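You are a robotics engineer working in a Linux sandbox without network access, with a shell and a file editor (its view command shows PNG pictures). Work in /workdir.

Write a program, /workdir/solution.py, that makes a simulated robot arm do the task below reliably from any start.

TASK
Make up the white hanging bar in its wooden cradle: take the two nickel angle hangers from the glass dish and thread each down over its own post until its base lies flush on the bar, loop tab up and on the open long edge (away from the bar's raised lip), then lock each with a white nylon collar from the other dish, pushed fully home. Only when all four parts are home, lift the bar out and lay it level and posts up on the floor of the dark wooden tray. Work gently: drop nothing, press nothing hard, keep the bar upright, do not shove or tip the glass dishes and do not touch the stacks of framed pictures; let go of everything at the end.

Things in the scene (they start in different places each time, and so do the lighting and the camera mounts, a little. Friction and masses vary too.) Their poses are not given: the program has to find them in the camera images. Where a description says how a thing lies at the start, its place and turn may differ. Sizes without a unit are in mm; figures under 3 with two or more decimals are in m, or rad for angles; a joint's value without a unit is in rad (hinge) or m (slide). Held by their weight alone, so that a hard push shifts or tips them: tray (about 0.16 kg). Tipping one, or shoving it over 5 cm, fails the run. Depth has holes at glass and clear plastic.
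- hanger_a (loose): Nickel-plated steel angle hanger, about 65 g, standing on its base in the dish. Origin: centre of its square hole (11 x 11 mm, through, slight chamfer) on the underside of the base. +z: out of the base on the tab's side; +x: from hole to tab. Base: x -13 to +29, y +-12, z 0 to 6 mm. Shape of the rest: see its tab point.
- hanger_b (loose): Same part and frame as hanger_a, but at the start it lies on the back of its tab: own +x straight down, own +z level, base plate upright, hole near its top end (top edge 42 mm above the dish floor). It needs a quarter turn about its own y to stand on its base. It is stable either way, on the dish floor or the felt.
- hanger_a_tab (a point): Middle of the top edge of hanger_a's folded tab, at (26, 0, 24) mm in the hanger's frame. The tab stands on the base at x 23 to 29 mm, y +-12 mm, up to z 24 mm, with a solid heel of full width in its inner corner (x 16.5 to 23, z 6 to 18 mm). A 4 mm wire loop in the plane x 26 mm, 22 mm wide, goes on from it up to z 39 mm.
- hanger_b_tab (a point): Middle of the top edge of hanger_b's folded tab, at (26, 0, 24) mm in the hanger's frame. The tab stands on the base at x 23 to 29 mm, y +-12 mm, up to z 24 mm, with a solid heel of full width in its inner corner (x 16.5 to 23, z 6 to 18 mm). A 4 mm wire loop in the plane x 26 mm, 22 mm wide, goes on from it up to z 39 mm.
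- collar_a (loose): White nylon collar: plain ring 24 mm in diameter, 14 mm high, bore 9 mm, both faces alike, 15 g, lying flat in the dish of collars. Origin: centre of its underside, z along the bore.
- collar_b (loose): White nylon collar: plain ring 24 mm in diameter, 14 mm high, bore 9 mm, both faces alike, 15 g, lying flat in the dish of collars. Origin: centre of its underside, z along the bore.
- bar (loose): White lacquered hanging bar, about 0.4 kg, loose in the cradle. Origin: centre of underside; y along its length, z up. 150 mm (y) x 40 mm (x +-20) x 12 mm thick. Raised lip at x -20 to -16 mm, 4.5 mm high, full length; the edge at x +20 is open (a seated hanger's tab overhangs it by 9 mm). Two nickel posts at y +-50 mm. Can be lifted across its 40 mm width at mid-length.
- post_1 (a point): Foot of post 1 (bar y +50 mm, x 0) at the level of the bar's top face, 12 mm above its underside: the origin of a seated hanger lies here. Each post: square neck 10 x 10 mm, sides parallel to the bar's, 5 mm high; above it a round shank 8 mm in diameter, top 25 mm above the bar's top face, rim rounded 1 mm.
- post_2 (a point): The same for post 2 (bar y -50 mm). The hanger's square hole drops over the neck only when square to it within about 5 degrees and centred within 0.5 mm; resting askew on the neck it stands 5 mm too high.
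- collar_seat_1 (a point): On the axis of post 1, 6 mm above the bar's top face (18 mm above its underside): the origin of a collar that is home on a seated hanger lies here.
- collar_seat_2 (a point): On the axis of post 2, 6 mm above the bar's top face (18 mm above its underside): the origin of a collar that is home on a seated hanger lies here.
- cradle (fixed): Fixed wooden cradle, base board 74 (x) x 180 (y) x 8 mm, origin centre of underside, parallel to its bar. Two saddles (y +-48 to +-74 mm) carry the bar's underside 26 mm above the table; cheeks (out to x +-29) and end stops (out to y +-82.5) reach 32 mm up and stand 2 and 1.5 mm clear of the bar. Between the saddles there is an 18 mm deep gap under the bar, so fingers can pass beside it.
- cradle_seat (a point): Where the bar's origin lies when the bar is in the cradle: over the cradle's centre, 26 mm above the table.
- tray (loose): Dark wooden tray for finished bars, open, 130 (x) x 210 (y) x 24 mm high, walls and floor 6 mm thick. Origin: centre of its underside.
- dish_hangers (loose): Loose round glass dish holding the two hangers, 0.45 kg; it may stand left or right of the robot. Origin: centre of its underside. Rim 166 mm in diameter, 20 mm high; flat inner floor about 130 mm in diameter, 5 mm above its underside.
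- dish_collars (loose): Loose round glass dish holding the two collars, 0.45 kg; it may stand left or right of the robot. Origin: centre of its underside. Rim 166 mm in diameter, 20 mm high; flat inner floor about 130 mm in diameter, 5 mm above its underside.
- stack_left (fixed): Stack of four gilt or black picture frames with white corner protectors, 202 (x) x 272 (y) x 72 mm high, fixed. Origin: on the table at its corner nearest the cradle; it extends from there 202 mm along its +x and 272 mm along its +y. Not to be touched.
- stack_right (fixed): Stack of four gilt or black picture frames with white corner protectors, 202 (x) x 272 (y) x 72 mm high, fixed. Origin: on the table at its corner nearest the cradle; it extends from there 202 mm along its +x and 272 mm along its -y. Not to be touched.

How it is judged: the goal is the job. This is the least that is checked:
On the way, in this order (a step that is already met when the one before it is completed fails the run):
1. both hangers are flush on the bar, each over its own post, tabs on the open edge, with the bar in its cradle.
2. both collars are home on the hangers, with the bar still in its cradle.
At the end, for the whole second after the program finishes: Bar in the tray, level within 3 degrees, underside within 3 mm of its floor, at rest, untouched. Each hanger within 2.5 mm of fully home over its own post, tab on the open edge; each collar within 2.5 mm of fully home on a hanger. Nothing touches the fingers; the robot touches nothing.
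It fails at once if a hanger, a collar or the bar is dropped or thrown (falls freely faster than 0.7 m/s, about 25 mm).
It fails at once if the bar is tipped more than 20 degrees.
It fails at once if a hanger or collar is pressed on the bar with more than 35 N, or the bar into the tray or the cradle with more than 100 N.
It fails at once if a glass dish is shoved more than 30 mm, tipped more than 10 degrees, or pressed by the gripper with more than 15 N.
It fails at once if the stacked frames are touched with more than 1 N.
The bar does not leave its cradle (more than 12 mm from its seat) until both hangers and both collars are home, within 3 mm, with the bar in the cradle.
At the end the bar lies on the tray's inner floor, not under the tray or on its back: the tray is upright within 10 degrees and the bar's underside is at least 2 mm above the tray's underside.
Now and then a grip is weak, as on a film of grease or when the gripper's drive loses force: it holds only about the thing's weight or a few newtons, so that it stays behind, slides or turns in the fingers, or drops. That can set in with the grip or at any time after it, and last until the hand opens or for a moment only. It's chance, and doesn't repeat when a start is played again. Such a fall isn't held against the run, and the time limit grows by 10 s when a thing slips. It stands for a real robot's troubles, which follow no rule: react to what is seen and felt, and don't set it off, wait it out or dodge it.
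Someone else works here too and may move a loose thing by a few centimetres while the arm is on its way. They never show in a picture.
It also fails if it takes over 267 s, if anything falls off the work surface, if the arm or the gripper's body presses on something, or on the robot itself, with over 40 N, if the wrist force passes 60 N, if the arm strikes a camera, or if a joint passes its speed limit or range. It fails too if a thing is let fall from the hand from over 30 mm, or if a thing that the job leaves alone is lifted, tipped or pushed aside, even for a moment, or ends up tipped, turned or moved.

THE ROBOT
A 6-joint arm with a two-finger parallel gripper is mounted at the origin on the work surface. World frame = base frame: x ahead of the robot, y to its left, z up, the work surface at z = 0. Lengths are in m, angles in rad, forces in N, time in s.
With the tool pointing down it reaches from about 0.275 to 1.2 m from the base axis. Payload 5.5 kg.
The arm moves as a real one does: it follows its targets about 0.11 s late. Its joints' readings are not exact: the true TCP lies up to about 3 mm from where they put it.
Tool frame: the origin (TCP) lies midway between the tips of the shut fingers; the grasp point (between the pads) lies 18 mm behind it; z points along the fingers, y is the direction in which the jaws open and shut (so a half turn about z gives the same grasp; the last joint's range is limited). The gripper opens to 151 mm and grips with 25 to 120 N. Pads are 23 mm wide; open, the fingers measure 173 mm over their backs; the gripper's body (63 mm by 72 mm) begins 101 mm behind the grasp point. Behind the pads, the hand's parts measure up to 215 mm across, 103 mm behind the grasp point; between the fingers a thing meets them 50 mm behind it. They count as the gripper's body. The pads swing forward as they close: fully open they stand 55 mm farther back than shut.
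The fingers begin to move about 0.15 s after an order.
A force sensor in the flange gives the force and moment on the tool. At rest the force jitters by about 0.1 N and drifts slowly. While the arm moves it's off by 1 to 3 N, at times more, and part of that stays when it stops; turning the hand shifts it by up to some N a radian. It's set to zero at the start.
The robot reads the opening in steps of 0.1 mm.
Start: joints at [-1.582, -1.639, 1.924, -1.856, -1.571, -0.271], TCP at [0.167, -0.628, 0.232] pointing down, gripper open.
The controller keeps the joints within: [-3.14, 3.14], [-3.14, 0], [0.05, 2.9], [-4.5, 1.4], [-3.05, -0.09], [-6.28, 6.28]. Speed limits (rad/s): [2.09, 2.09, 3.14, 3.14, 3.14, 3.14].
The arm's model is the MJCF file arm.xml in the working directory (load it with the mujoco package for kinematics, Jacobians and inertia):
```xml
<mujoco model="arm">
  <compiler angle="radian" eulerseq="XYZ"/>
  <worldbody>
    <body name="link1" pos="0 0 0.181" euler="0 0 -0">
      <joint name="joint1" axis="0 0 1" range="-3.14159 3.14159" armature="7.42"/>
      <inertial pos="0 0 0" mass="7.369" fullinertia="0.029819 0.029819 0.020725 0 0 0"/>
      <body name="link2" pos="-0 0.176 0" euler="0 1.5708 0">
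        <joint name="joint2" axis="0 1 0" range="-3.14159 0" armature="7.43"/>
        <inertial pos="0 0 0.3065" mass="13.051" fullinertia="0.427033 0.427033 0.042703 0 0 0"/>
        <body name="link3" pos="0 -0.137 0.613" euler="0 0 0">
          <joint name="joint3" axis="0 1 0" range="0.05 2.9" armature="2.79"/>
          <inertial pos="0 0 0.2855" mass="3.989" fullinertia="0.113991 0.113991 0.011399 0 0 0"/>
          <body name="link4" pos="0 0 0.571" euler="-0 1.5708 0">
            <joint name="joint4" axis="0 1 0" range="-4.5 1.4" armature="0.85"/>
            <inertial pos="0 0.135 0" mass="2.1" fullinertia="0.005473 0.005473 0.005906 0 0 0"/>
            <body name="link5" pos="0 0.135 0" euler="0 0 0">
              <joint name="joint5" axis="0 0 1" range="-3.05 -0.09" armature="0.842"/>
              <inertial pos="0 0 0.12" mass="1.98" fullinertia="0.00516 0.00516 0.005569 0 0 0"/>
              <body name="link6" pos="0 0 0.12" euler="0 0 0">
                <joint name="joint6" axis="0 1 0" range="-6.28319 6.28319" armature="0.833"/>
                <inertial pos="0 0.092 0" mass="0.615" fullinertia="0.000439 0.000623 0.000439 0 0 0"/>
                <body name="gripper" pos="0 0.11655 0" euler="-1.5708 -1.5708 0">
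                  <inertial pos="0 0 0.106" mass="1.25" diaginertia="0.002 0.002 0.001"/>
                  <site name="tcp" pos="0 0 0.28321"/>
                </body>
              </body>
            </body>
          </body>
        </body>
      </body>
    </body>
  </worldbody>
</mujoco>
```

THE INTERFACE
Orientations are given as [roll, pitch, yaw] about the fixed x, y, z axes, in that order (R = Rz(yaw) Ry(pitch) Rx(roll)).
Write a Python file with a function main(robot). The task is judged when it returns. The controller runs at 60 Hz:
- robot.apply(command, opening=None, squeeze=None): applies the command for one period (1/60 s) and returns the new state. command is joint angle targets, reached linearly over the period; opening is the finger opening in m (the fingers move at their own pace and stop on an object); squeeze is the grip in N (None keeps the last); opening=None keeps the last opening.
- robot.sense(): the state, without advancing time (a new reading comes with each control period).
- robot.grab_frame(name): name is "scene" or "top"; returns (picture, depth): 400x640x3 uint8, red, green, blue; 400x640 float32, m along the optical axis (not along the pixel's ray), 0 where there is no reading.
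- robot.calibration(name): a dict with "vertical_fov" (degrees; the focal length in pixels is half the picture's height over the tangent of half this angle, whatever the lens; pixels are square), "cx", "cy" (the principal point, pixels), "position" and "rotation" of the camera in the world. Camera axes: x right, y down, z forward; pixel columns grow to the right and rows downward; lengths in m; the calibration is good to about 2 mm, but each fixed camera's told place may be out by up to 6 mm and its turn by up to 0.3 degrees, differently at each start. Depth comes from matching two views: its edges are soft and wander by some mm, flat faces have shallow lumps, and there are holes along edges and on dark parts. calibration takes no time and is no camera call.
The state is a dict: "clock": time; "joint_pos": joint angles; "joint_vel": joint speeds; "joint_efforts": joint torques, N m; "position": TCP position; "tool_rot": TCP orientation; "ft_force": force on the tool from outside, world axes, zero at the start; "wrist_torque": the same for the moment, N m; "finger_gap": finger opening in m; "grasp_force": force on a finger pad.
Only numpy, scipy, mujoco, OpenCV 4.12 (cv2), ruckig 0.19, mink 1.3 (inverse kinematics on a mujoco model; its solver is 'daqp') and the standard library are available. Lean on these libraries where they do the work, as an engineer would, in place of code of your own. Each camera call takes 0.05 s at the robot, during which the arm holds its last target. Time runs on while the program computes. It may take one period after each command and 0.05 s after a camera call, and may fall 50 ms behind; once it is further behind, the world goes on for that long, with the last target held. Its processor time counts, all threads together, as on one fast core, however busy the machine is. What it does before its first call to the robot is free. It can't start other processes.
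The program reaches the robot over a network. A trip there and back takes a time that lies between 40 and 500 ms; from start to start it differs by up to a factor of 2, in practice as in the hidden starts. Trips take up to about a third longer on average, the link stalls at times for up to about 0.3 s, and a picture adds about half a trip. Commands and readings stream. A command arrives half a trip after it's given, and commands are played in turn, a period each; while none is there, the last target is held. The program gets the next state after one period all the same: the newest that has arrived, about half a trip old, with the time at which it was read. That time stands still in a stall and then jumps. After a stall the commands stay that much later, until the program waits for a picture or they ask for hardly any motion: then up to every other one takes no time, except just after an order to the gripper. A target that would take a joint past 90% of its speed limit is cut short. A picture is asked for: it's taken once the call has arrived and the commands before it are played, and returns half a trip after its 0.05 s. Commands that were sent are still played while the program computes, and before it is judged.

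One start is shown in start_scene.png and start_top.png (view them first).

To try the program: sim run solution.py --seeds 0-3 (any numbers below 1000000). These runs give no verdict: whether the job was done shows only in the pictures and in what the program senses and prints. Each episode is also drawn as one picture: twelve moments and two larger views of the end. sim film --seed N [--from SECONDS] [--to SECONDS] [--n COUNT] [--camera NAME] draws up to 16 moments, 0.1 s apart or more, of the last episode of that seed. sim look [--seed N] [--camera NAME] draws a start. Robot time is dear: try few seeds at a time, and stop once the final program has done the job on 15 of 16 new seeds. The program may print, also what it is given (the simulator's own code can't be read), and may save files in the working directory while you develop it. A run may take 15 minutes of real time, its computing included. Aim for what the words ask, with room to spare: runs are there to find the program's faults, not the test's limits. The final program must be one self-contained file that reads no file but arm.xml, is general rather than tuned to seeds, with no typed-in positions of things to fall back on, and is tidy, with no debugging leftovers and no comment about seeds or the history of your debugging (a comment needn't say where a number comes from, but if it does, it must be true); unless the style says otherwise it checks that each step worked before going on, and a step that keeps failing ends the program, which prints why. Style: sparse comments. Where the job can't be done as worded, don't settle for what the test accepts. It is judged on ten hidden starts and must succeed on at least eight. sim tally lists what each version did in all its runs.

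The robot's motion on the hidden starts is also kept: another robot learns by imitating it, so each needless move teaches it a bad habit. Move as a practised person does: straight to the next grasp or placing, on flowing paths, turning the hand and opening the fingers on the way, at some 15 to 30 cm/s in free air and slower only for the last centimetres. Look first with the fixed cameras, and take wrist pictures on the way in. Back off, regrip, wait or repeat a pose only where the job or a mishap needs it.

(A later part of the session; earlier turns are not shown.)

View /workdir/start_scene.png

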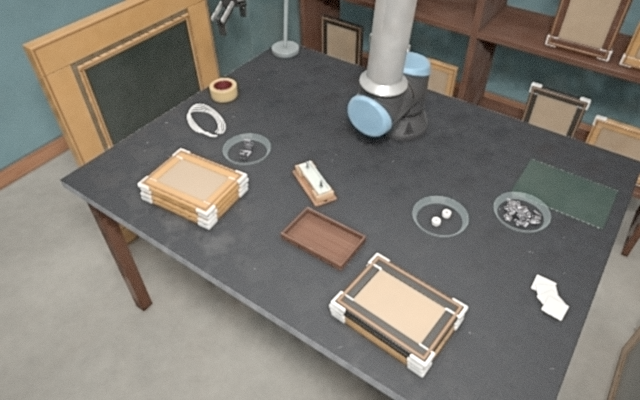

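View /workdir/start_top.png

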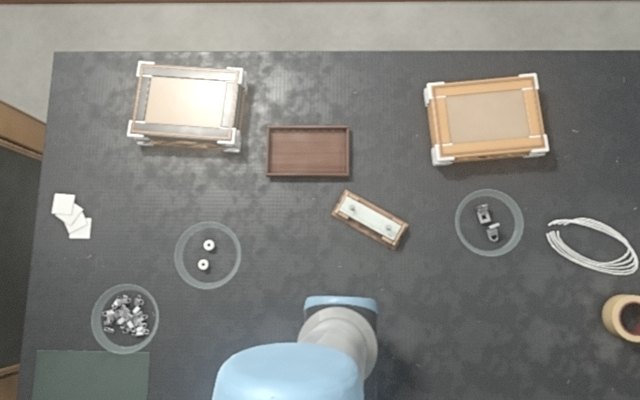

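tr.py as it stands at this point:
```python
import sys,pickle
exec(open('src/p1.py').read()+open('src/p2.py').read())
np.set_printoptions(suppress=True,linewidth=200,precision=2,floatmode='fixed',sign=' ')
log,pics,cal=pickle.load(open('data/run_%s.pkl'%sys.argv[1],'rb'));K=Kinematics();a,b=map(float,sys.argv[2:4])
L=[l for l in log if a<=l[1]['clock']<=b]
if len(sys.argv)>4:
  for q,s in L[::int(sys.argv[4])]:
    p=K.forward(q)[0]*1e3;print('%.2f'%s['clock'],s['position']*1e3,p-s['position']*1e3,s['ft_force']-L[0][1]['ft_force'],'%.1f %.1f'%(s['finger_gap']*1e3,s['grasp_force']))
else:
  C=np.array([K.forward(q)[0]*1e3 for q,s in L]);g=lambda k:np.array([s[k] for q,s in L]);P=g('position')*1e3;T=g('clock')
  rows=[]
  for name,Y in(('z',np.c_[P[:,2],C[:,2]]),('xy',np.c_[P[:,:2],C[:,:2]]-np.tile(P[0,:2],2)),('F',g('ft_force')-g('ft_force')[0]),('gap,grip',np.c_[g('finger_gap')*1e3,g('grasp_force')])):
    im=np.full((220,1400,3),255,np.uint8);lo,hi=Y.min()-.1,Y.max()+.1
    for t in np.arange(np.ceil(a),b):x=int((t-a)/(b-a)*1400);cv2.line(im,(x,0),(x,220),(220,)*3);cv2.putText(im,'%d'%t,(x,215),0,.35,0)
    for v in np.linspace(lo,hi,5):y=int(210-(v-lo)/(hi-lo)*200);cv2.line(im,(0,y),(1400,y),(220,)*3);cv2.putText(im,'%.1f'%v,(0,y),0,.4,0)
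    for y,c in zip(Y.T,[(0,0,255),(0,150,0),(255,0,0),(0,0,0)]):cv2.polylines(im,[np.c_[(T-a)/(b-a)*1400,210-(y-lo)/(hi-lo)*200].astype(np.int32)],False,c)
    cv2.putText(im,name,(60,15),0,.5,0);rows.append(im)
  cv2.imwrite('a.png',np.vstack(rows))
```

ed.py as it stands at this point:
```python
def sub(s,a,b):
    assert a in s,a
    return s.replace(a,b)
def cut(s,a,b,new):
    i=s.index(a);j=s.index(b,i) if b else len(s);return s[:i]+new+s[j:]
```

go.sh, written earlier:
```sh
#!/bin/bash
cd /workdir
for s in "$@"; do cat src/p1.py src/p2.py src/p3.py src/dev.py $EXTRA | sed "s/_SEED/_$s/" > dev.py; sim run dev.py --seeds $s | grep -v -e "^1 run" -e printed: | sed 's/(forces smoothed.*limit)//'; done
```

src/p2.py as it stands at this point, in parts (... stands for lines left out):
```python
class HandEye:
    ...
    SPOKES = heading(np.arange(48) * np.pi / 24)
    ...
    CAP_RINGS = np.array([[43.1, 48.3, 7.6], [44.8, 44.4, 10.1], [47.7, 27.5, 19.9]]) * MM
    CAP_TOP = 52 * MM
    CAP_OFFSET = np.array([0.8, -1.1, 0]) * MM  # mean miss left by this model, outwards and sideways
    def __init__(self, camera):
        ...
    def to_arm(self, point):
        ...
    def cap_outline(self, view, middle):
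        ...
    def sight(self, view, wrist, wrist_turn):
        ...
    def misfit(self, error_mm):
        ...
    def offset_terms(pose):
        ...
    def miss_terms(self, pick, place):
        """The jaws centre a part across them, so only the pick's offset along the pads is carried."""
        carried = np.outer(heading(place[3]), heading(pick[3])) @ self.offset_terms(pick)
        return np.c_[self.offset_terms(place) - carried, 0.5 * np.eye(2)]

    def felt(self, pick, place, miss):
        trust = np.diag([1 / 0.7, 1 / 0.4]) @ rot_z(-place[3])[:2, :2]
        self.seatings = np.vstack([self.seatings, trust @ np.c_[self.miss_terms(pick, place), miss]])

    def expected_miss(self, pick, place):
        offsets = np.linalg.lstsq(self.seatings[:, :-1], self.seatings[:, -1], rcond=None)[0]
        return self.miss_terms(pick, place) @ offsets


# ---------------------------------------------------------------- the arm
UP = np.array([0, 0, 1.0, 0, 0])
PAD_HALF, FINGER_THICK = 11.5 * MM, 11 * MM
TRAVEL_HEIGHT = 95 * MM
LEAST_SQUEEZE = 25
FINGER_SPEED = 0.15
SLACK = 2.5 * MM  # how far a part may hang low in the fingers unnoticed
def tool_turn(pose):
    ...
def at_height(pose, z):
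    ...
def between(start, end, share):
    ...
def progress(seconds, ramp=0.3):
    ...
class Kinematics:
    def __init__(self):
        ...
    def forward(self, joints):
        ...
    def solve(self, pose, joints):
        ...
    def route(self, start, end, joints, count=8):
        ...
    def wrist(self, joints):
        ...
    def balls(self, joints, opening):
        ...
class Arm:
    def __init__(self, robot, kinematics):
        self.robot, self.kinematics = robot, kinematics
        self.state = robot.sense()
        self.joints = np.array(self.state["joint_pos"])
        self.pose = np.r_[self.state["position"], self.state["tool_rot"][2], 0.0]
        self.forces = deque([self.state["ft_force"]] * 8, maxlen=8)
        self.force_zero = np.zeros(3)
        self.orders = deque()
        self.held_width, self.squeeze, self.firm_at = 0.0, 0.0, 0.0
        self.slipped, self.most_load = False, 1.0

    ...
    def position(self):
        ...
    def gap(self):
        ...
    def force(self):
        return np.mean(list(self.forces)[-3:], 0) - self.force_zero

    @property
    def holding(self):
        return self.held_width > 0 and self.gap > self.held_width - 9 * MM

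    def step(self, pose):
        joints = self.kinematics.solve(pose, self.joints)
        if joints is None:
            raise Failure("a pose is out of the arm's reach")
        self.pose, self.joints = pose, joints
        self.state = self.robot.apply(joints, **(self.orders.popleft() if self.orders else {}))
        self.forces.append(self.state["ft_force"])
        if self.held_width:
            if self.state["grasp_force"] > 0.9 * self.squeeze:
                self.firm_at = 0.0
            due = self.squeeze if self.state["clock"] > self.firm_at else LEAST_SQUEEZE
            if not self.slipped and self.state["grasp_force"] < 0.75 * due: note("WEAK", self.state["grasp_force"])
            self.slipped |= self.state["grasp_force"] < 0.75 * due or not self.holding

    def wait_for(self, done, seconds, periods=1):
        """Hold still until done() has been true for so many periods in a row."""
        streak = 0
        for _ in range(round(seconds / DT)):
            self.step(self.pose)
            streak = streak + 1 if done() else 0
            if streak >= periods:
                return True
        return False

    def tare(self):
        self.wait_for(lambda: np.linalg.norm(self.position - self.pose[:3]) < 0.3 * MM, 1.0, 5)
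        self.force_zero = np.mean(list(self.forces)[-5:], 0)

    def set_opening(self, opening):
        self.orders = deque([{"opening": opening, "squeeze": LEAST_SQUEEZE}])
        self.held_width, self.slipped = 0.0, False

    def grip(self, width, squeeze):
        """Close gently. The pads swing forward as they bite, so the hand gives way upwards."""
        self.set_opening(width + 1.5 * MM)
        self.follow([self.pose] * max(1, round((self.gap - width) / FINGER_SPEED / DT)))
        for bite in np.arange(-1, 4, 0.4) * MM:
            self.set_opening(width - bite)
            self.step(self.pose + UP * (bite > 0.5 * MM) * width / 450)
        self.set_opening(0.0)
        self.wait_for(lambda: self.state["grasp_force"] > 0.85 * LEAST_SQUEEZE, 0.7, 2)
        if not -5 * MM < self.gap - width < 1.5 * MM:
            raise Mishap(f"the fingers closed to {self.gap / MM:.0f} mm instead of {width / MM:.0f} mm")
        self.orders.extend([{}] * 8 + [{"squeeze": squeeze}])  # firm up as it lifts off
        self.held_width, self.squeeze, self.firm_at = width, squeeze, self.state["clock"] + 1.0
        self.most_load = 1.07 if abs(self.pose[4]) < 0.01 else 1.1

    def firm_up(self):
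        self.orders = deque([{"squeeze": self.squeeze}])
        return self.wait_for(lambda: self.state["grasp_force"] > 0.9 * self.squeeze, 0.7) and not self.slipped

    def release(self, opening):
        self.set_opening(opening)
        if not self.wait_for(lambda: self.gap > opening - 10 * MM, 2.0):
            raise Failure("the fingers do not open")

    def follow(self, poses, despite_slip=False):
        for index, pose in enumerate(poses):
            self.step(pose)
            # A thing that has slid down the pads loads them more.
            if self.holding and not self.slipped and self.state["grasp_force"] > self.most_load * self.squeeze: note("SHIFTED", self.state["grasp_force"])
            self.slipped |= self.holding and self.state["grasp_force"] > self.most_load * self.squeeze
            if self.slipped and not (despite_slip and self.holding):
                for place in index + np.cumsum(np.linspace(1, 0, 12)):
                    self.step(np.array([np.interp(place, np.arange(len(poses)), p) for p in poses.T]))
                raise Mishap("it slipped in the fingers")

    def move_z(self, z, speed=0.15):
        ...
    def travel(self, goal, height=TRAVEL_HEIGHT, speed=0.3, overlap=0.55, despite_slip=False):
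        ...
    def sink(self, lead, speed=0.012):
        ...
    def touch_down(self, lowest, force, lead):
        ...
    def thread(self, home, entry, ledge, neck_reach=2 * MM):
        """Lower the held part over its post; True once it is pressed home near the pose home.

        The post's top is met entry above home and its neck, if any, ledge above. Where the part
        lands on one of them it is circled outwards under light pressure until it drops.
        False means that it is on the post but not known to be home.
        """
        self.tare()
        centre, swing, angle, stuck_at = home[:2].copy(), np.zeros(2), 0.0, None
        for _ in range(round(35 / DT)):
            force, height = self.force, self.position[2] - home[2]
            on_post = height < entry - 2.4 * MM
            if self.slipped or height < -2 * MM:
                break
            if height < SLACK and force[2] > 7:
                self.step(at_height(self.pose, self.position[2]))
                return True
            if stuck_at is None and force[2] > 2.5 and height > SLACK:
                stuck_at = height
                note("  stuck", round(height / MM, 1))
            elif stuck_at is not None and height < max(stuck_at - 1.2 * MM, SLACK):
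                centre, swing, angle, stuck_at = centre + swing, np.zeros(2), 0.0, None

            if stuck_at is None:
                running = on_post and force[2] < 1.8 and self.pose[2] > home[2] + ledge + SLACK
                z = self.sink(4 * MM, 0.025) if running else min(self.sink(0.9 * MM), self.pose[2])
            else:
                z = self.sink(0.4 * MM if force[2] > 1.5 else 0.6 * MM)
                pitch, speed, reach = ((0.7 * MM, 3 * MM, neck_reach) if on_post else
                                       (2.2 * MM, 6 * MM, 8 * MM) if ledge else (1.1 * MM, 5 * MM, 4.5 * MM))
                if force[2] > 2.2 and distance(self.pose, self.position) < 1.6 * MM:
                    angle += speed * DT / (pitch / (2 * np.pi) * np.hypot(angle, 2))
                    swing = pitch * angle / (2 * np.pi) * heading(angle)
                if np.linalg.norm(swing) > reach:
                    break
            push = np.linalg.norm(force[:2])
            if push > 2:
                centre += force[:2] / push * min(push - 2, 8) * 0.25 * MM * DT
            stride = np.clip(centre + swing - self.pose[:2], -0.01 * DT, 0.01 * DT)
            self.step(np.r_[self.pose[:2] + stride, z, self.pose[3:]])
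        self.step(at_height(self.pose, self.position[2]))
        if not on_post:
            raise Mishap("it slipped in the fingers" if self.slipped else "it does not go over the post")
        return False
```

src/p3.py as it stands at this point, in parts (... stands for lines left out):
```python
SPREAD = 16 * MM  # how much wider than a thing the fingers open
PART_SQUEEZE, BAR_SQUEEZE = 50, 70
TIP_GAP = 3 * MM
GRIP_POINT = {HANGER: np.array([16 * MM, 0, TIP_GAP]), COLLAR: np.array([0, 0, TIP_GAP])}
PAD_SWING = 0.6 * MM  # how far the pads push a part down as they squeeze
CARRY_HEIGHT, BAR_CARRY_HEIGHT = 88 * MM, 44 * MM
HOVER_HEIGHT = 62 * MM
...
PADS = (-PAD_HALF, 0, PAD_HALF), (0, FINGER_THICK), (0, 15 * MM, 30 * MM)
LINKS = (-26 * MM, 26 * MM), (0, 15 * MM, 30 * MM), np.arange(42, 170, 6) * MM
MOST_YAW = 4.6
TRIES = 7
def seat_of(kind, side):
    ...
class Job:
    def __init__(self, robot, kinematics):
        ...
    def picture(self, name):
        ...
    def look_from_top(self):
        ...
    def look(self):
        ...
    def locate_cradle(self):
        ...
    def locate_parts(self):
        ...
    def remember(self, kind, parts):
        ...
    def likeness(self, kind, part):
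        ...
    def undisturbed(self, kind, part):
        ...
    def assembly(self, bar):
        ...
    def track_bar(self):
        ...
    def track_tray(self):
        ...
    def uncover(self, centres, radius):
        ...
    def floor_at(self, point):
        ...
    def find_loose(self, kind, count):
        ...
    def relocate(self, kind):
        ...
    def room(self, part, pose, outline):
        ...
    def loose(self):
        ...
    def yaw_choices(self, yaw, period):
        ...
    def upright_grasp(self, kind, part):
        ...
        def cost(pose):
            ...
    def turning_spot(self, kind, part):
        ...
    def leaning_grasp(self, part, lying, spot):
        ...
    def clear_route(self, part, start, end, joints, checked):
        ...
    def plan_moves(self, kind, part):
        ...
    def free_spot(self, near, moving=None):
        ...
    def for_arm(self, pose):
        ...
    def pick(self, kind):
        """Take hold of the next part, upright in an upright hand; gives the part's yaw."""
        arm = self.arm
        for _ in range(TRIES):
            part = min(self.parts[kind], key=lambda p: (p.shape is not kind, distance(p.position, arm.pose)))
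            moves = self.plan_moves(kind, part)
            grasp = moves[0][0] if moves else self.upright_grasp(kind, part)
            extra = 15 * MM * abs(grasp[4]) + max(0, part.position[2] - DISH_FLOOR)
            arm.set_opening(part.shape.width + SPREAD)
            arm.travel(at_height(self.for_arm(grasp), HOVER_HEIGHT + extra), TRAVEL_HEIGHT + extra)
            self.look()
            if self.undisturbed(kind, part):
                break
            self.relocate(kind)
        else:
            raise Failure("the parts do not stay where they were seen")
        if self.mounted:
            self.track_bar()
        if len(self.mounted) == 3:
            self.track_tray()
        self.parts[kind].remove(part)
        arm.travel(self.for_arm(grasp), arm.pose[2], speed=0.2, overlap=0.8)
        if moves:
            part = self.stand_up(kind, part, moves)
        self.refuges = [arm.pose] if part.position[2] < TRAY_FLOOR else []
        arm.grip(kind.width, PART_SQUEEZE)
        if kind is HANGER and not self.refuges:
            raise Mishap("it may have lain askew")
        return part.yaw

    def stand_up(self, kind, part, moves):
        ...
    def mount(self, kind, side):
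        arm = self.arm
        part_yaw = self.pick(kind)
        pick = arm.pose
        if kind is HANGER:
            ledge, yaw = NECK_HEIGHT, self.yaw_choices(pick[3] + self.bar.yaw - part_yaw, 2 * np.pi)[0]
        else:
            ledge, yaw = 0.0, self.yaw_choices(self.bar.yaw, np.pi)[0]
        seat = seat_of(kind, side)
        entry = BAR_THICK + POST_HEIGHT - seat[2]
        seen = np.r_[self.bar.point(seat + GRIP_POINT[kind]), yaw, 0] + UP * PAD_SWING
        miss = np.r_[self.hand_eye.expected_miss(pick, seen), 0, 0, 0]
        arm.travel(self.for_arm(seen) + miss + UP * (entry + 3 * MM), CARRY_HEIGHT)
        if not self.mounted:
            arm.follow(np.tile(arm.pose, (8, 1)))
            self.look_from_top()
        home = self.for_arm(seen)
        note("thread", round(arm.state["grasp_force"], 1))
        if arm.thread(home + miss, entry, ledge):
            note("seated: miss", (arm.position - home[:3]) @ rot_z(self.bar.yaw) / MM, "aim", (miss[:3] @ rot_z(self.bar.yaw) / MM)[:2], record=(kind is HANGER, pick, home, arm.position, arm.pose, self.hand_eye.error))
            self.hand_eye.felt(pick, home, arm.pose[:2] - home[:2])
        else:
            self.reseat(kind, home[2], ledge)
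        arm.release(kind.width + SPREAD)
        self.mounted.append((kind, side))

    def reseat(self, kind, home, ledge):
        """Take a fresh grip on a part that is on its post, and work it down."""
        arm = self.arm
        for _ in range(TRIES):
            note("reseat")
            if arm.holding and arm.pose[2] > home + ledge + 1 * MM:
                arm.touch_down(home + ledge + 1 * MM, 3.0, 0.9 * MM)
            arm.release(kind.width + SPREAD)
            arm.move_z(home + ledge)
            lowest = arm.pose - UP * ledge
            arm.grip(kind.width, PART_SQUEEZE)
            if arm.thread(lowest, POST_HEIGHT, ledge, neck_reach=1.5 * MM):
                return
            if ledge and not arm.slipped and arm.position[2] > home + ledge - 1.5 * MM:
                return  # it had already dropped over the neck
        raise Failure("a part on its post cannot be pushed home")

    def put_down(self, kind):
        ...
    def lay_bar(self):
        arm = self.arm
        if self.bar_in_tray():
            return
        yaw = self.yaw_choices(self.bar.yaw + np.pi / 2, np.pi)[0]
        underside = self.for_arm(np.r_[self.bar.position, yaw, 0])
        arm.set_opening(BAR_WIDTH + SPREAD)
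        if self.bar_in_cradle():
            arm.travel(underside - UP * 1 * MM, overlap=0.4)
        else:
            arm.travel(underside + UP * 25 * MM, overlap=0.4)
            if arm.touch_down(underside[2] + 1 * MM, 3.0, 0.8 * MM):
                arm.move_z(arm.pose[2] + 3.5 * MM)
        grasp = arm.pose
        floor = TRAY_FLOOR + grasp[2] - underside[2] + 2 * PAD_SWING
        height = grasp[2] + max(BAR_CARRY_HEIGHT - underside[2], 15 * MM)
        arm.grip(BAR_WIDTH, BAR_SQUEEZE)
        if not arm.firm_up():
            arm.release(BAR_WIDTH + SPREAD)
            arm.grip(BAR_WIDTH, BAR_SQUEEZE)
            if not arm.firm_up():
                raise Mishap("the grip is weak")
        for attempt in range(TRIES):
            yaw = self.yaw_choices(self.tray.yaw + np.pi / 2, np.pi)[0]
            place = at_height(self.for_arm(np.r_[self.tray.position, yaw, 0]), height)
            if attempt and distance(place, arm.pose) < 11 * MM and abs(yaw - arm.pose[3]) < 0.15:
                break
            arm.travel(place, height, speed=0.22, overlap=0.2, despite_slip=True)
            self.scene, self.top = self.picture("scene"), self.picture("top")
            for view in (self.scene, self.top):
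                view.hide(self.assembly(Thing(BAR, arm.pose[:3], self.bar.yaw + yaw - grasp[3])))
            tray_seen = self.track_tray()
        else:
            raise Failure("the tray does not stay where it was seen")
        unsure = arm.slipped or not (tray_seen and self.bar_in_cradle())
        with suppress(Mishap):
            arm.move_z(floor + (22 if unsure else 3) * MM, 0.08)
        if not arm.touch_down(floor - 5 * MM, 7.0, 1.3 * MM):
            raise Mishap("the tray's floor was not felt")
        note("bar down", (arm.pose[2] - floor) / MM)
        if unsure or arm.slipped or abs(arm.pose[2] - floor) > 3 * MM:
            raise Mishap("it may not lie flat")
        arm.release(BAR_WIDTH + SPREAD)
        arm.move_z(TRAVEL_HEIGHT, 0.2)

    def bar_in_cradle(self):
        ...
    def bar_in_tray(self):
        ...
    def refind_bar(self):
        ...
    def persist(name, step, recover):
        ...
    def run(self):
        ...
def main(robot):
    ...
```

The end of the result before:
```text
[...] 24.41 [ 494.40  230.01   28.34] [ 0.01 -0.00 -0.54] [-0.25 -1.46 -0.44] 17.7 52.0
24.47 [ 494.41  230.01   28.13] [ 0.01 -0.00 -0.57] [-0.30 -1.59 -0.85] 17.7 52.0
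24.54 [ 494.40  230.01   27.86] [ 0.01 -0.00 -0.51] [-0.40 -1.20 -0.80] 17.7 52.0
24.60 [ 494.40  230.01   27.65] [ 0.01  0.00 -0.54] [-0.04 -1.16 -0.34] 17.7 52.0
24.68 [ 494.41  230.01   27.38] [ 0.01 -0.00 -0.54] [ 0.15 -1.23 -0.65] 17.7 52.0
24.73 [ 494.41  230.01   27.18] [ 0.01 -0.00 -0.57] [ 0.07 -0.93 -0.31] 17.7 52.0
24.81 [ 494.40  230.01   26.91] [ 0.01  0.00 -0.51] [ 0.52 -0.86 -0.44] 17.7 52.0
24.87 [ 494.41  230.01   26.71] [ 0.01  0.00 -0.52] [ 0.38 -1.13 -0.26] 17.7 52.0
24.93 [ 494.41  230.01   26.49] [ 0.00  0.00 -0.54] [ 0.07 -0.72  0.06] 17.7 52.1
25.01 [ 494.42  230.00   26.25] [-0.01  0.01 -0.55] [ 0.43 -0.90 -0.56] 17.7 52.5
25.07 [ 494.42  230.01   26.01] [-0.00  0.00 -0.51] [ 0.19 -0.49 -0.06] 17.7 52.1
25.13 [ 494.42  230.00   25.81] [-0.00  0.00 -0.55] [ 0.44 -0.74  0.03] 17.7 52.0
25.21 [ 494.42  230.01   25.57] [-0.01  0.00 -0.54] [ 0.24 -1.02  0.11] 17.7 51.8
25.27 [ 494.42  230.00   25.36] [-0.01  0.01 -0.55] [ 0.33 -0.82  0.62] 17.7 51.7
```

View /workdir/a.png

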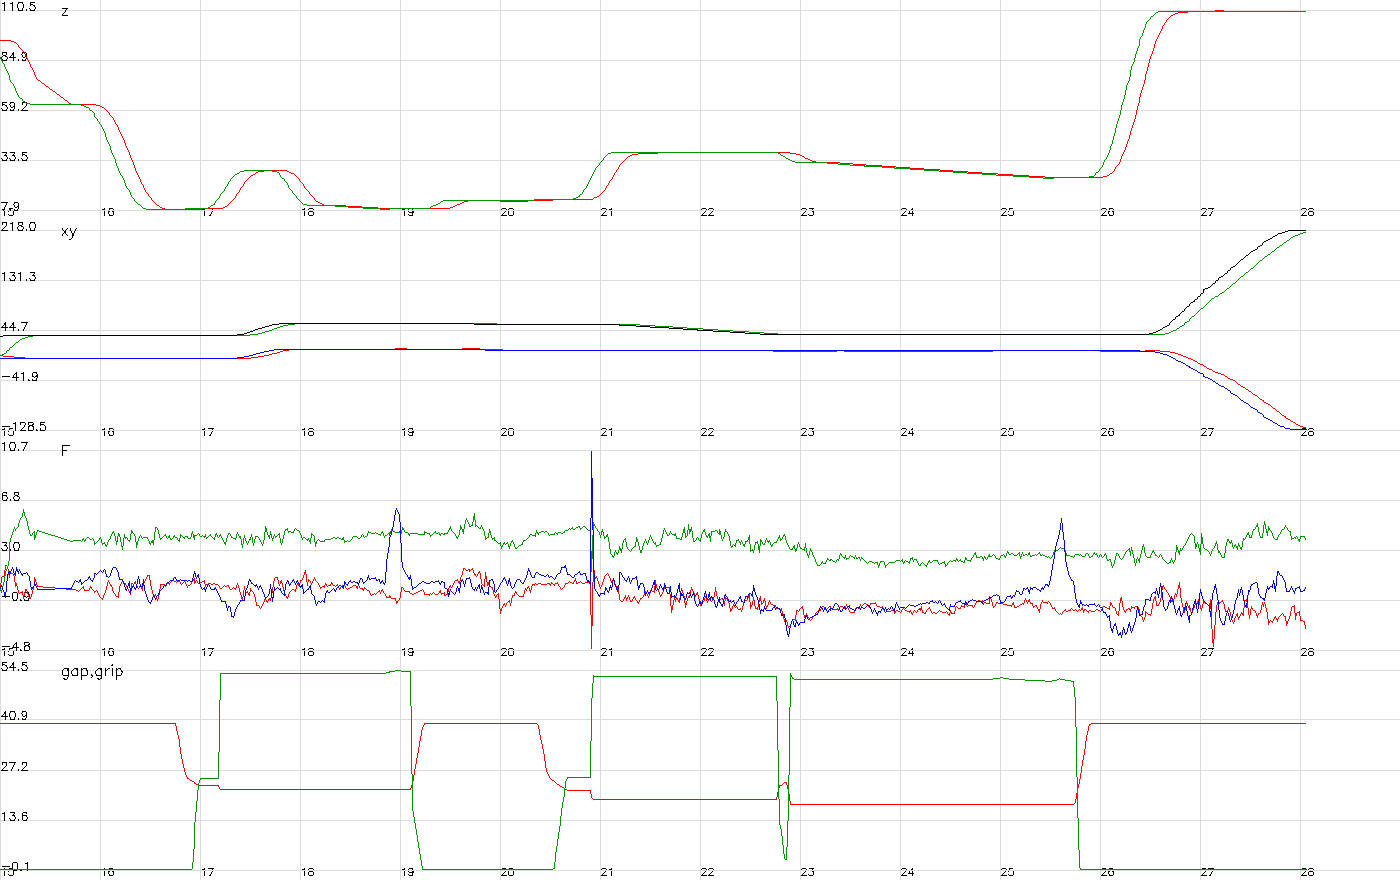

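```bash
cd /workdir; python tr.py 17 58 68;python tr.py 17 60.6 61.9 3
```

View /workdir/a.png

```text
60.61 [450.71 -14.60  86.70] [ -0.26   0.49 -23.92] [ 0.00  0.00  0.00] 56.0 0.0
60.67 [450.81 -14.35  79.64] [ -0.35   0.24 -25.97] [-1.17  0.36  0.71] 56.0 0.0
60.71 [450.86 -14.31  73.40] [ -0.41   0.20 -28.35] [-0.14  0.08  0.86] 56.0 0.0
60.76 [450.83 -14.27  64.96] [ -0.38   0.16 -27.29] [ 0.53 -0.06 -0.22] 56.0 0.0
60.82 [450.69 -14.20  54.64] [ -0.24   0.09 -22.64] [ 0.06  0.92 -0.79] 56.0 0.0
60.87 [450.53 -14.14  46.22] [ -0.07   0.03 -18.15] [ 0.04  0.60 -0.96] 56.0 0.0
60.92 [450.35 -14.07  38.91] [  0.10  -0.04 -13.02] [-0.29  0.82 -2.36] 56.0 0.0
60.97 [450.22 -14.02  33.14] [ 0.23 -0.09 -8.04] [-0.07  0.17 -1.24] 56.0 0.0
61.02 [450.17 -14.00  29.08] [ 0.29 -0.11 -4.08] [ 0.01  0.22 -1.45] 56.0 0.0
61.07 [450.09 -13.97  26.60] [ 0.36 -0.14 -1.60] [-0.25  0.62 -1.56] 56.0 0.0
61.12 [450.15 -13.99  25.50] [ 0.30 -0.12 -0.50] [-0.29  0.51 -0.79] 56.0 0.0
61.17 [450.24 -14.03  25.08] [ 0.21 -0.08 -0.08] [-0.73  0.03 -0.43] 56.0 0.0
61.20 [450.30 -14.05  24.99] [ 0.15 -0.06  0.18] [-0.81  0.39 -0.37] 56.0 0.0
61.26 [450.39 -14.09  24.97] [ 0.06 -0.02  0.47] [-1.03  0.35 -0.41] 51.0 0.0
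61.32 [450.35 -14.08  25.01] [ 0.10 -0.03  0.70] [-15.07   4.81  14.68] 42.6 8.1
61.36 [449.57 -13.78  24.79] [ 0.88 -0.34  1.01] [-15.64   5.19  12.33] 40.9 7.6
61.40 [449.24 -13.65  24.82] [ 1.21 -0.46  0.98] [-18.21   5.79  16.19] 39.9 10.3
61.47 [449.14 -13.61  25.06] [ 1.31 -0.50  0.74] [-15.01   4.70   9.88] 39.2 23.9
61.52 [449.11 -13.60  25.08] [ 1.34 -0.51  0.72] [-13.49   4.04   7.49] 39.0 24.3
61.56 [449.23 -13.68  25.40] [ 1.22 -0.43  0.40] [-28.82   9.82  34.75] 37.1 67.2
61.61 [449.17 -13.64  25.46] [ 1.28 -0.47  0.43] [-24.53   8.21  27.57] 37.0 67.8
61.67 [449.17 -13.64  25.46] [ 1.28 -0.47  1.05] [-24.40   8.07  27.77] 37.0 67.8
61.70 [449.17 -13.64  25.47] [ 1.28 -0.47  2.71] [-24.15   7.90  27.21] 37.0 67.8
61.76 [449.10 -13.60  25.57] [ 1.35 -0.51  5.35] [-19.21   6.11  16.10] 36.8 69.3
61.81 [448.92 -13.51  25.90] [ 1.53 -0.60  8.32] [-7.21  1.48 -7.71] 36.5 72.4
61.87 [448.87 -13.42  27.47] [ 1.59 -0.69 10.08] [-6.23  2.56 -8.17] 36.5 72.3
```

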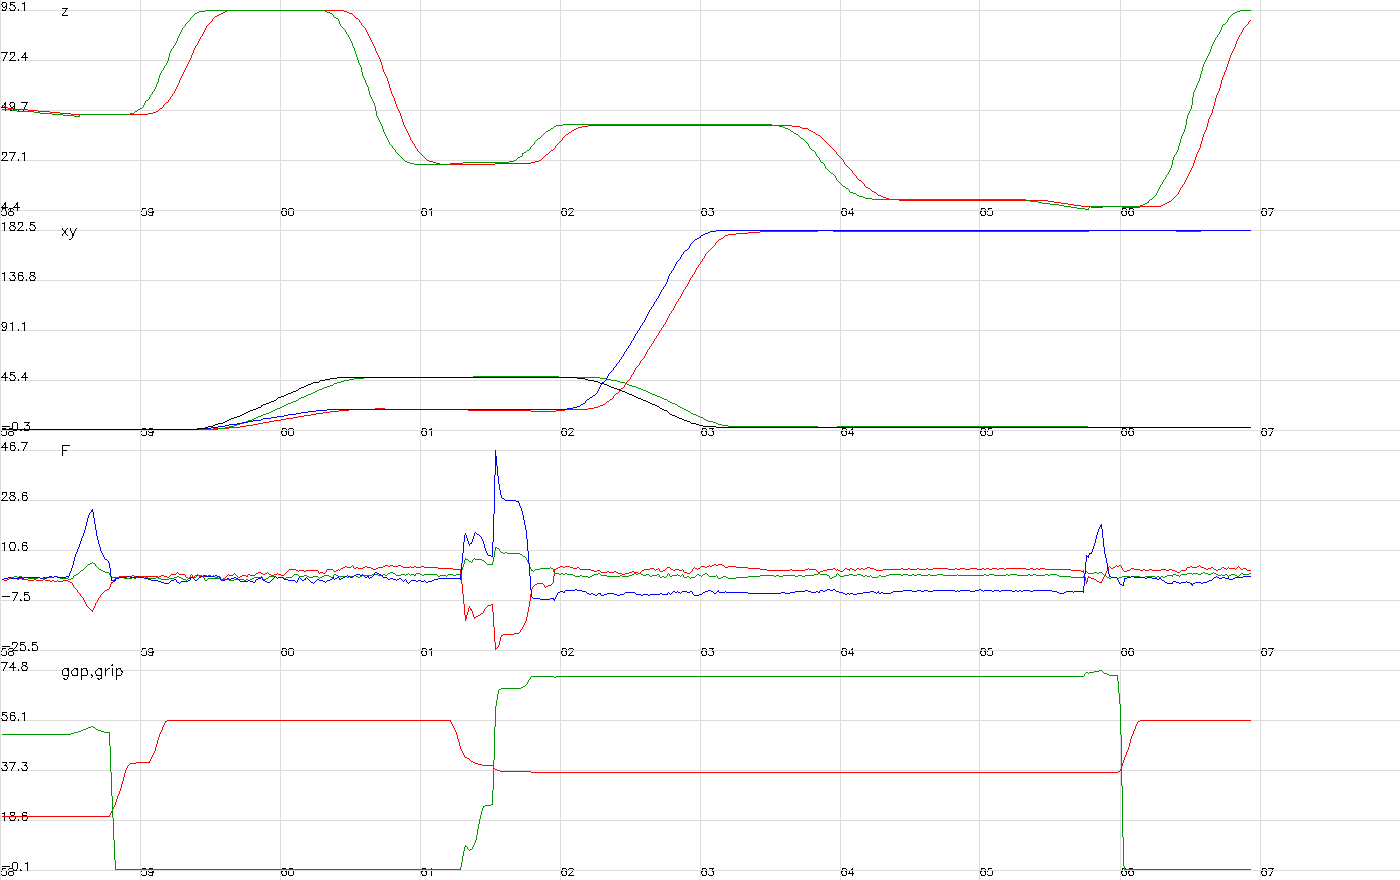

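```bash
cd /workdir; python - <<'E'
from ed import *
s=open('src/p2.py').read()
s=sub(s,'self.forces = deque([self.state["ft_force"]] * 8, maxlen=8)','self.history = deque([self.state] * 12, maxlen=12)')
s=sub(s,"return np.mean(list(self.forces)[-3:], 0) - self.force_zero",'return self.recent("ft_force", 3).mean(0) - self.force_zero')
s=sub(s,"    def step(self, pose):",'''    def recent(self, key, count):
        return np.array([state[key] for state in self.history][-count:])

    def step(self, pose):''')
s=sub(s,'        self.forces.append(self.state["ft_force"])\n','        if self.state["clock"] > self.history[-1]["clock"]:\n            self.history.append(self.state)\n')
s=cut(s,"    def tare","    def set_opening",'''    def settled(self):
        positions = self.recent("position", 5)
        return np.ptp(positions, axis=0).max() < 0.15 * MM and abs(positions - self.pose[:3]).max() < 1 * MM

    def tare(self):
        self.wait_for(self.settled, 1.2)
        self.force_zero = self.recent("ft_force", 5).mean(0)

''')
s=cut(s,"    def wait_for","    def settled",'''    def wait_for(self, done, seconds, yielding=False):
        """Stay until done() is true; a yielding hand gives way sideways to what pushes it."""
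        for _ in range(round(seconds / DT)):
            self.step(self.pose + yielding * 0.3 * np.r_[self.position[:2] - self.pose[:2], 0, 0, 0])
            if done():
                return True
        return False

''')
s=sub(s,'self.wait_for(lambda: self.state["grasp_force"] > 0.85 * LEAST_SQUEEZE, 0.7, 2)','self.wait_for(lambda: self.recent("grasp_force", 2).min() > 0.85 * LEAST_SQUEEZE, 0.8)')
s=sub(s,"def grip(self, width, squeeze):","def grip(self, width, squeeze, most_load=np.inf):")
s=sub(s,"1.07 if abs(self.pose[4]) < 0.01 else 1.1","most_load").replace("False, 1.0\n","False, np.inf\n")
s=cut(s,"    def firm_up","    def release",'''    def firm_up(self):
        """Squeeze fully before lifting; False if the force does not come."""
        self.orders = deque({"squeeze": squeeze} for squeeze in np.linspace(LEAST_SQUEEZE, self.squeeze, 8))
        while self.orders:
            self.step(np.r_[self.position[:2], self.pose[2:]] + UP * self.held_width / 450)
        firm = self.wait_for(lambda: self.state["grasp_force"] > 0.9 * self.squeeze, 0.7, yielding=True)
        return firm and not self.slipped

''')
s=cut(s,"            # A thing that has slid","            if self.slipped and",'''            if self.holding and not self.slipped and self.load_rose(): note("SHIFTED", self.state["grasp_force"])
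            self.slipped |= self.holding and self.load_rose()
''')
s=sub(s,"    def follow(",'''    def load_rose(self):
        """A thing that has slid down the pads loads them more."""
        loads = self.recent("grasp_force", 12)
        steady = loads[0] > self.squeeze and np.ptp(loads[:4]) < 0.3
        return loads[-2:].min() > min(self.most_load, loads[0] + 2.5 if steady else np.inf)

    def follow(''')
s=sub(s,"force[2] > 7:","force[2] > 5.5:")
s=sub(s,"z = self.sink(4 * MM, 0.025) if running else min(self.sink(0.9 * MM), self.pose[2])","z = (self.sink(4 * MM, 0.025) if running else self.sink(0.65 * MM) if force[2] > 2.5\n                     else min(self.sink(0.9 * MM), self.pose[2]))")
s=cut(s,"    def expected_miss","\n\n# ------",'''    def expected_miss(self, place, pick=None):
        offsets = np.linalg.lstsq(self.seatings[:, :-1], self.seatings[:, -1], rcond=None)[0]
        return np.r_[self.miss_terms(pick, place) @ offsets, 0, 0, 0]
''')
s=sub(s,"        carried = np.outer(heading(place[3]), heading(pick[3])) @ self.offset_terms(pick)\n","        carried = 0 if pick is None else np.outer(heading(place[3]), heading(pick[3])) @ self.offset_terms(pick)\n")
open('src/p2.py','w').write(s)
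s=open('src/p3.py').read()
s=sub(s,"np.r_[self.hand_eye.expected_miss(pick, seen), 0, 0, 0]","self.hand_eye.expected_miss(seen, pick)")
s=sub(s,"        arm.grip(kind.width, PART_SQUEEZE)\n        if kind is HANGER and","        arm.grip(kind.width, PART_SQUEEZE, most_load=1.07 * PART_SQUEEZE)\n        if kind is HANGER and")
s=cut(s,"        yaw = self.yaw_choices(self.bar.yaw + np.pi / 2","        arm.set_opening(BAR_W",'''        if self.bar_in_cradle():  # closing on the cradle's centre line draws the bar clear of the cheeks
            self.bar = Thing(BAR, self.cradle.point([0, 0, CRADLE_SEAT]), self.cradle.yaw)
        underside = np.r_[self.bar.position, self.yaw_choices(self.bar.yaw + np.pi / 2, np.pi)[0], 0]
        underside = self.for_arm(underside) + self.hand_eye.expected_miss(underside)
''')
s=sub(s,'''        for _ in range(TRIES):
            part = min(''','''        last = None
        for _ in range(TRIES):
            part = min(''')
s=sub(s,'''            if self.undisturbed(kind, part):
                break
''','''            if self.undisturbed(kind, part) or (last and distance(part.position, last.position) < 3 * MM):
                break
            last = part
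''')
s=sub(s,"            arm.follow(np.tile(arm.pose, (8, 1)))\n","            arm.wait_for(arm.settled, 0.15)\n")
open('src/p3.py','w').write(s)
s=open('src/dev.py').read()
s=sub(s,"_r.pics,{","_r.pics[:26],{")
open('src/dev.py','w').write(s)
E
cat > inj.sh <<'E'
#!/bin/bash
# usage: inj.sh seed "{grip number: (delay, extra opening)}"
cat > src/inj.py <<F
_plan=$2;_g={'n':0,'t':None};_ap=_R.apply
def _apply(s,q,**k):
    if k.get('opening')==0.0:_g['n']+=1;_g['t']=s.t
    p=_plan.get(_g['n'])
    if p and _g['t'] and s.t>_g['t']+p[0]:_g['t']=None;k=dict(opening=p[1]);print('INJECT %.1f'%s.t)
    return _ap(s,q,**k)
_R.apply=_apply
F
EXTRA=src/inj.py ./go.sh $1
E
chmod +x inj.sh; ./inj.sh 18 "{1:(1.1,.03),5:(1.2,.03),8:(1.3,.045)}";./inj.sh 19 "{1:(2.8,.03),5:(2.8,.03),8:(1.0,.045)}"
```

```text
seed 18: ran (103.62 s, 4.1 s of it while the program computed)
  peaks : {'wrist_N': 19.89, 'joint_speed': 0.63}; upsets: ['tray was moved 35 mm at 20.2 s']
    INJECT 6.2
    6.5 WEAK 10.463420228334144
    6.7 mishap
    first hanger: it slipped in the fingers
    13.4 tray [696.  60.   0.] [-0.17  1.16]
    13.4 loose (1, [410.0, -293.0, 5.0], 2.11, 0.21) (1, [406.0, -283.0, 5.0], 5.13, 0.0) (0, [480.0, -167.0, 0.0], 6.03, 0.19) (0, [493.0, -171.0, 0.0], 2.83, -0.12)
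    13.4 loose (0, [480.0, -167.0, 0.0], 6.03, 0.19) (0, [493.0, -171.0, 0.0], 2.83, -0.12)
    16.9 likeness 0.8891222994512922 [None, np.float64(0.8891222994512922)]
    21.0 thread 52.1
    25.2 seated: miss [ 0.15 -0.1   0.1 ] aim [0. 0.]
    31.6 stood at [0.56] [2.11 0.  ] [1.59 0.  ]
    38.0 stood at [1.18] [1.59 0.52] [ 1.59 -1.05]
    INJECT 41.4
    41.7 WEAK 9.319760100916028
    41.9 mishap
    second hanger: it slipped in the fingers
    49.8 tray [728.  76.   0.] [-0.17  1.15]
    49.8 loose (0, [495.0, -142.0, 0.0], 0.79, 0.2)
    52.4 likeness 0.7428441135355065 [np.float64(0.7428441135355065)]
    56.2 thread 52.2
    58.3 WEAK 17.544303559698164
    58.3 reseat
    62.4   stuck 5.3
    70.9 WEAK 13.34269802318886
    71.2 mishap
    first collar: it slipped in the fingers
    INJECT 71.7
    74.2 tray [728.  76.   0.] [-0.17  1.16]
    74.2 loose (0, [537.0, 369.0, 5.0], 0.0, 0.27) (0, [514.0, 406.0, 5.0], 0.0, 0.27)
    74.2 loose (0, [514.0, 406.0, 5.0], 0.0, 0.27)
    80.8 thread 50.7
    82.0   stuck 18.6
    83.9 seated: miss [-0.02 -0.09  0.05] aim [0. 0.]
    86.6 tray [728.  76.   0.] [-0.17  1.17]
    90.7 thread 50.6
    93.8 seated: miss [ 0.11 -0.1  -0.05] aim [0.01 0.01]
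    99.0 tray [728.  80.   0.] [-0.17  0.65]
    100.9 bar down 0.4542118041301821
    The bar is made up and lies in the tray.
seed 18 drawn, picture: /workdir/pics/film_48_18.png
seed 19: stopped at 48.23 s: the force at the wrist passed 60 N (48.23 s, 7.38 s of it while the program computed)
  peaks : {'wrist_N': 62.6, 'joint_speed': 0.53}
    INJECT 7.8
    8.1 WEAK 10.359766439069062
    8.3 mishap
    first hanger: it slipped in the fingers
    15.8 tray [588. -84.   0.] [-0.17  1.17]
    15.8 loose (1, [464.0, -319.0, 5.0], 2.02, 0.11) (1, [462.0, -313.0, 5.0], 5.18, 0.02) (0, [393.0, 180.0, 38.0], 0.25, -0.05) (0, [393.0, 180.0, 38.0], 0.77, -0.11) (0, [393.0, 180.0, 38.0], 1.82, -0.05) (0, [393.0, 180.0, 38.0], 4.96, -0.1) (0, [393.0, 180.0, 38.0], 5.22, -0.13) (0, [418.0, 83.0, 38.0], 1.56, -0.03) (0, [418.0, 83.0, 38.0], 1.82, 0.03) (0, [418.0, 83.0, 38.0], 2.08, -0.02) (0, [418.0, 83.0, 38.0], 4.7, -0.09) (0, [418.0, 83.0, 38.0], 4.96, 0.15) (0, [418.0, 83.0, 38.0], 5.22, 0.04)
    15.8 loose (1, [464.0, -319.0, 5.0], 2.02, 0.11) (1, [462.0, -313.0, 5.0], 5.18, 0.02) (0, [393.0, 180.0, 38.0], 0.25, -0.05) (0, [393.0, 180.0, 38.0], 0.77, -0.11) (0, [393.0, 180.0, 38.0], 1.82, -0.05) (0, [393.0, 180.0, 38.0], 4.96, -0.1) (0, [393.0, 180.0, 38.0], 5.22, -0.13)
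    21.0 mishap
    first hanger: the fingers closed to 27 mm instead of 24 mm
    23.2 tray [588. -84.   0.] [-0.17  1.17]
    23.2 loose (1, [464.0, -319.0, 5.0], 2.01, 0.11) (1, [461.0, -313.0, 5.0], 5.18, 0.04) (0, [393.0, 180.0, 38.0], 0.25, -0.08) (0, [393.0, 180.0, 38.0], 1.82, -0.07) (0, [393.0, 180.0, 38.0], 4.7, -0.15) (0, [393.0, 180.0, 38.0], 4.96, -0.08) (0, [393.0, 180.0, 38.0], 5.22, -0.11) (0, [418.0, 83.0, 38.0], 1.56, -0.03) (0, [418.0, 83.0, 38.0], 1.82, 0.04) (0, [418.0, 83.0, 38.0], 2.08, -0.09) (0, [418.0, 83.0, 38.0], 4.7, -0.11) (0, [418.0, 83.0, 38.0], 4.96, 0.12) (0, [418.0, 83.0, 38.0], 5.22, -0.04)
    23.2 loose (1, [464.0, -319.0, 5.0], 2.01, 0.11) (1, [461.0, -313.0, 5.0], 5.18, 0.04) (0, [393.0, 180.0, 38.0], 0.25, -0.08) (0, [393.0, 180.0, 38.0], 1.82, -0.07) (0, [393.0, 180.0, 38.0], 4.7, -0.15) (0, [393.0, 180.0, 38.0], 4.96, -0.08) (0, [393.0, 180.0, 38.0], 5.22, -0.11)
    27.9 mishap
    first hanger: the fingers closed to 28 mm instead of 24 mm
    30.2 tray [588. -84.   0.] [-0.17  1.17]
    30.2 loose (1, [464.0, -319.0, 5.0], 2.01, 0.11) (1, [461.0, -313.0, 5.0], 5.18, 0.05) (0, [393.0, 180.0, 38.0], 0.25, -0.08) (0, [393.0, 180.0, 38.0], 0.77, -0.15) (0, [393.0, 180.0, 38.0], 1.82, -0.05) (0, [393.0, 180.0, 38.0], 4.7, -0.14) (0, [393.0, 180.0, 38.0], 4.96, -0.08) (0, [393.0, 180.0, 38.0], 5.22, -0.12) (0, [418.0, 83.0, 38.0], 1.56, -0.02) (0, [418.0, 83.0, 38.0], 1.82, 0.04) (0, [418.0, 83.0, 38.0], 2.08, -0.08) (0, [418.0, 83.0, 38.0], 4.44, -0.14) (0, [418.0, 83.0, 38.0], 4.7, -0.11) (0, [418.0, 83.0, 38.0], 4.96, 0.11) (0, [418.0, 83.0, 38.0], 5.22, -0.04)
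    30.2 loose (0, [393.0, 180.0, 38.0], 0.25, -0.08) (0, [393.0, 180.0, 38.0], 0.77, -0.15) (0, [393.0, 180.0, 38.0], 1.82, -0.05) (0, [393.0, 180.0, 38.0], 4.7, -0.14) (0, [393.0, 180.0, 38.0], 4.96, -0.08) (0, [393.0, 180.0, 38.0], 5.22, -0.12) (0, [418.0, 83.0, 38.0], 1.56, -0.02) (0, [418.0, 83.0, 38.0], 1.82, 0.04) (0, [418.0, 83.0, 38.0], 2.08, -0.08) (0, [418.0, 83.0, 38.0], 4.44, -0.14) (0, [418.0, 83.0, 38.0], 4.7, -0.11) (0, [418.0, 83.0, 38.0], 4.96, 0.11) (0, [418.0, 83.0, 38.0], 5.22, -0.04)
    35.0 mishap
    first hanger: the fingers closed to 27 mm instead of 24 mm
    37.2 tray [588. -84.   0.] [-0.17  1.17]
    37.2 loose (1, [464.0, -319.0, 5.0], 2.02, 0.11) (1, [461.0, -313.0, 5.0], 5.17, 0.04) (0, [393.0, 180.0, 38.0], 0.25, -0.05) (0, [393.0, 180.0, 38.0], 1.82, -0.04) (0, [393.0, 180.0, 38.0], 4.7, -0.1) (0, [393.0, 180.0, 38.0], 4.96, -0.04) (0, [393.0, 180.0, 38.0], 5.22, -0.08) (0, [418.0, 83.0, 38.0], 1.56, -0.03) (0, [418.0, 83.0, 38.0], 1.82, 0.05) (0, [418.0, 83.0, 38.0], 2.08, -0.07) (0, [418.0, 83.0, 38.0], 4.44, -0.13) (0, [418.0, 83.0, 38.0], 4.7, -0.1) (0, [418.0, 83.0, 38.0], 4.96, 0.12) (0, [418.0, 83.0, 38.0], 5.22, -0.03)
    37.2 loose (1, [464.0, -319.0, 5.0], 2.02, 0.11) (1, [461.0, -313.0, 5.0], 5.17, 0.04) (0, [393.0, 180.0, 38.0], 0.25, -0.05) (0, [393.0, 180.0, 38.0], 1.82, -0.04) (0, [393.0, 180.0, 38.0], 4.7, -0.1) (0, [393.0, 180.0, 38.0], 4.96, -0.04) (0, [393.0, 180.0, 38.0], 5.22, -0.08)
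    41.8 mishap
    first hanger: the fingers closed to 27 mm instead of 24 mm
    43.9 tray [588. -88.   0.] [-0.17  1.17]
    43.9 loose (1, [464.0, -319.0, 5.0], 2.01, 0.11) (1, [461.0, -313.0, 5.0], 5.18, 0.05) (0, [393.0, 180.0, 38.0], 0.25, -0.06) (0, [393.0, 180.0, 38.0], 0.77, -0.14) (0, [393.0, 180.0, 38.0], 1.82, -0.03) (0, [393.0, 180.0, 38.0], 4.7, -0.13) (0, [393.0, 180.0, 38.0], 4.96, -0.07) (0, [393.0, 180.0, 38.0], 5.22, -0.1) (0, [418.0, 83.0, 38.0], 1.56, -0.03) (0, [418.0, 83.0, 38.0], 1.82, 0.04) (0, [418.0, 83.0, 38.0], 2.08, -0.08) (0, [418.0, 83.0, 38.0], 4.44, -0.14) (0, [418.0, 83.0, 38.0], 4.7, -0.11) (0, [418.0, 83.0, 38.0], 4.96, 0.12) (0, [418.0, 83.0, 38.0], 5.22, -0.03)
    43.9 loose (1, [464.0, -319.0, 5.0], 2.01, 0.11) (1, [461.0, -313.0, 5.0], 5.18, 0.05) (0, [393.0, 180.0, 38.0], 0.25, -0.06) (0, [393.0, 180.0, 38.0], 0.77, -0.14) (0, [393.0, 180.0, 38.0], 1.82, -0.03) (0, [393.0, 180.0, 38.0], 4.7, -0.13) (0, [393.0, 180.0, 38.0], 4.96, -0.07) (0, [393.0, 180.0, 38.0], 5.22, -0.1)
    INJECT 45.4
seed 19 drawn, picture: /workdir/pics/film_49_19.png
```

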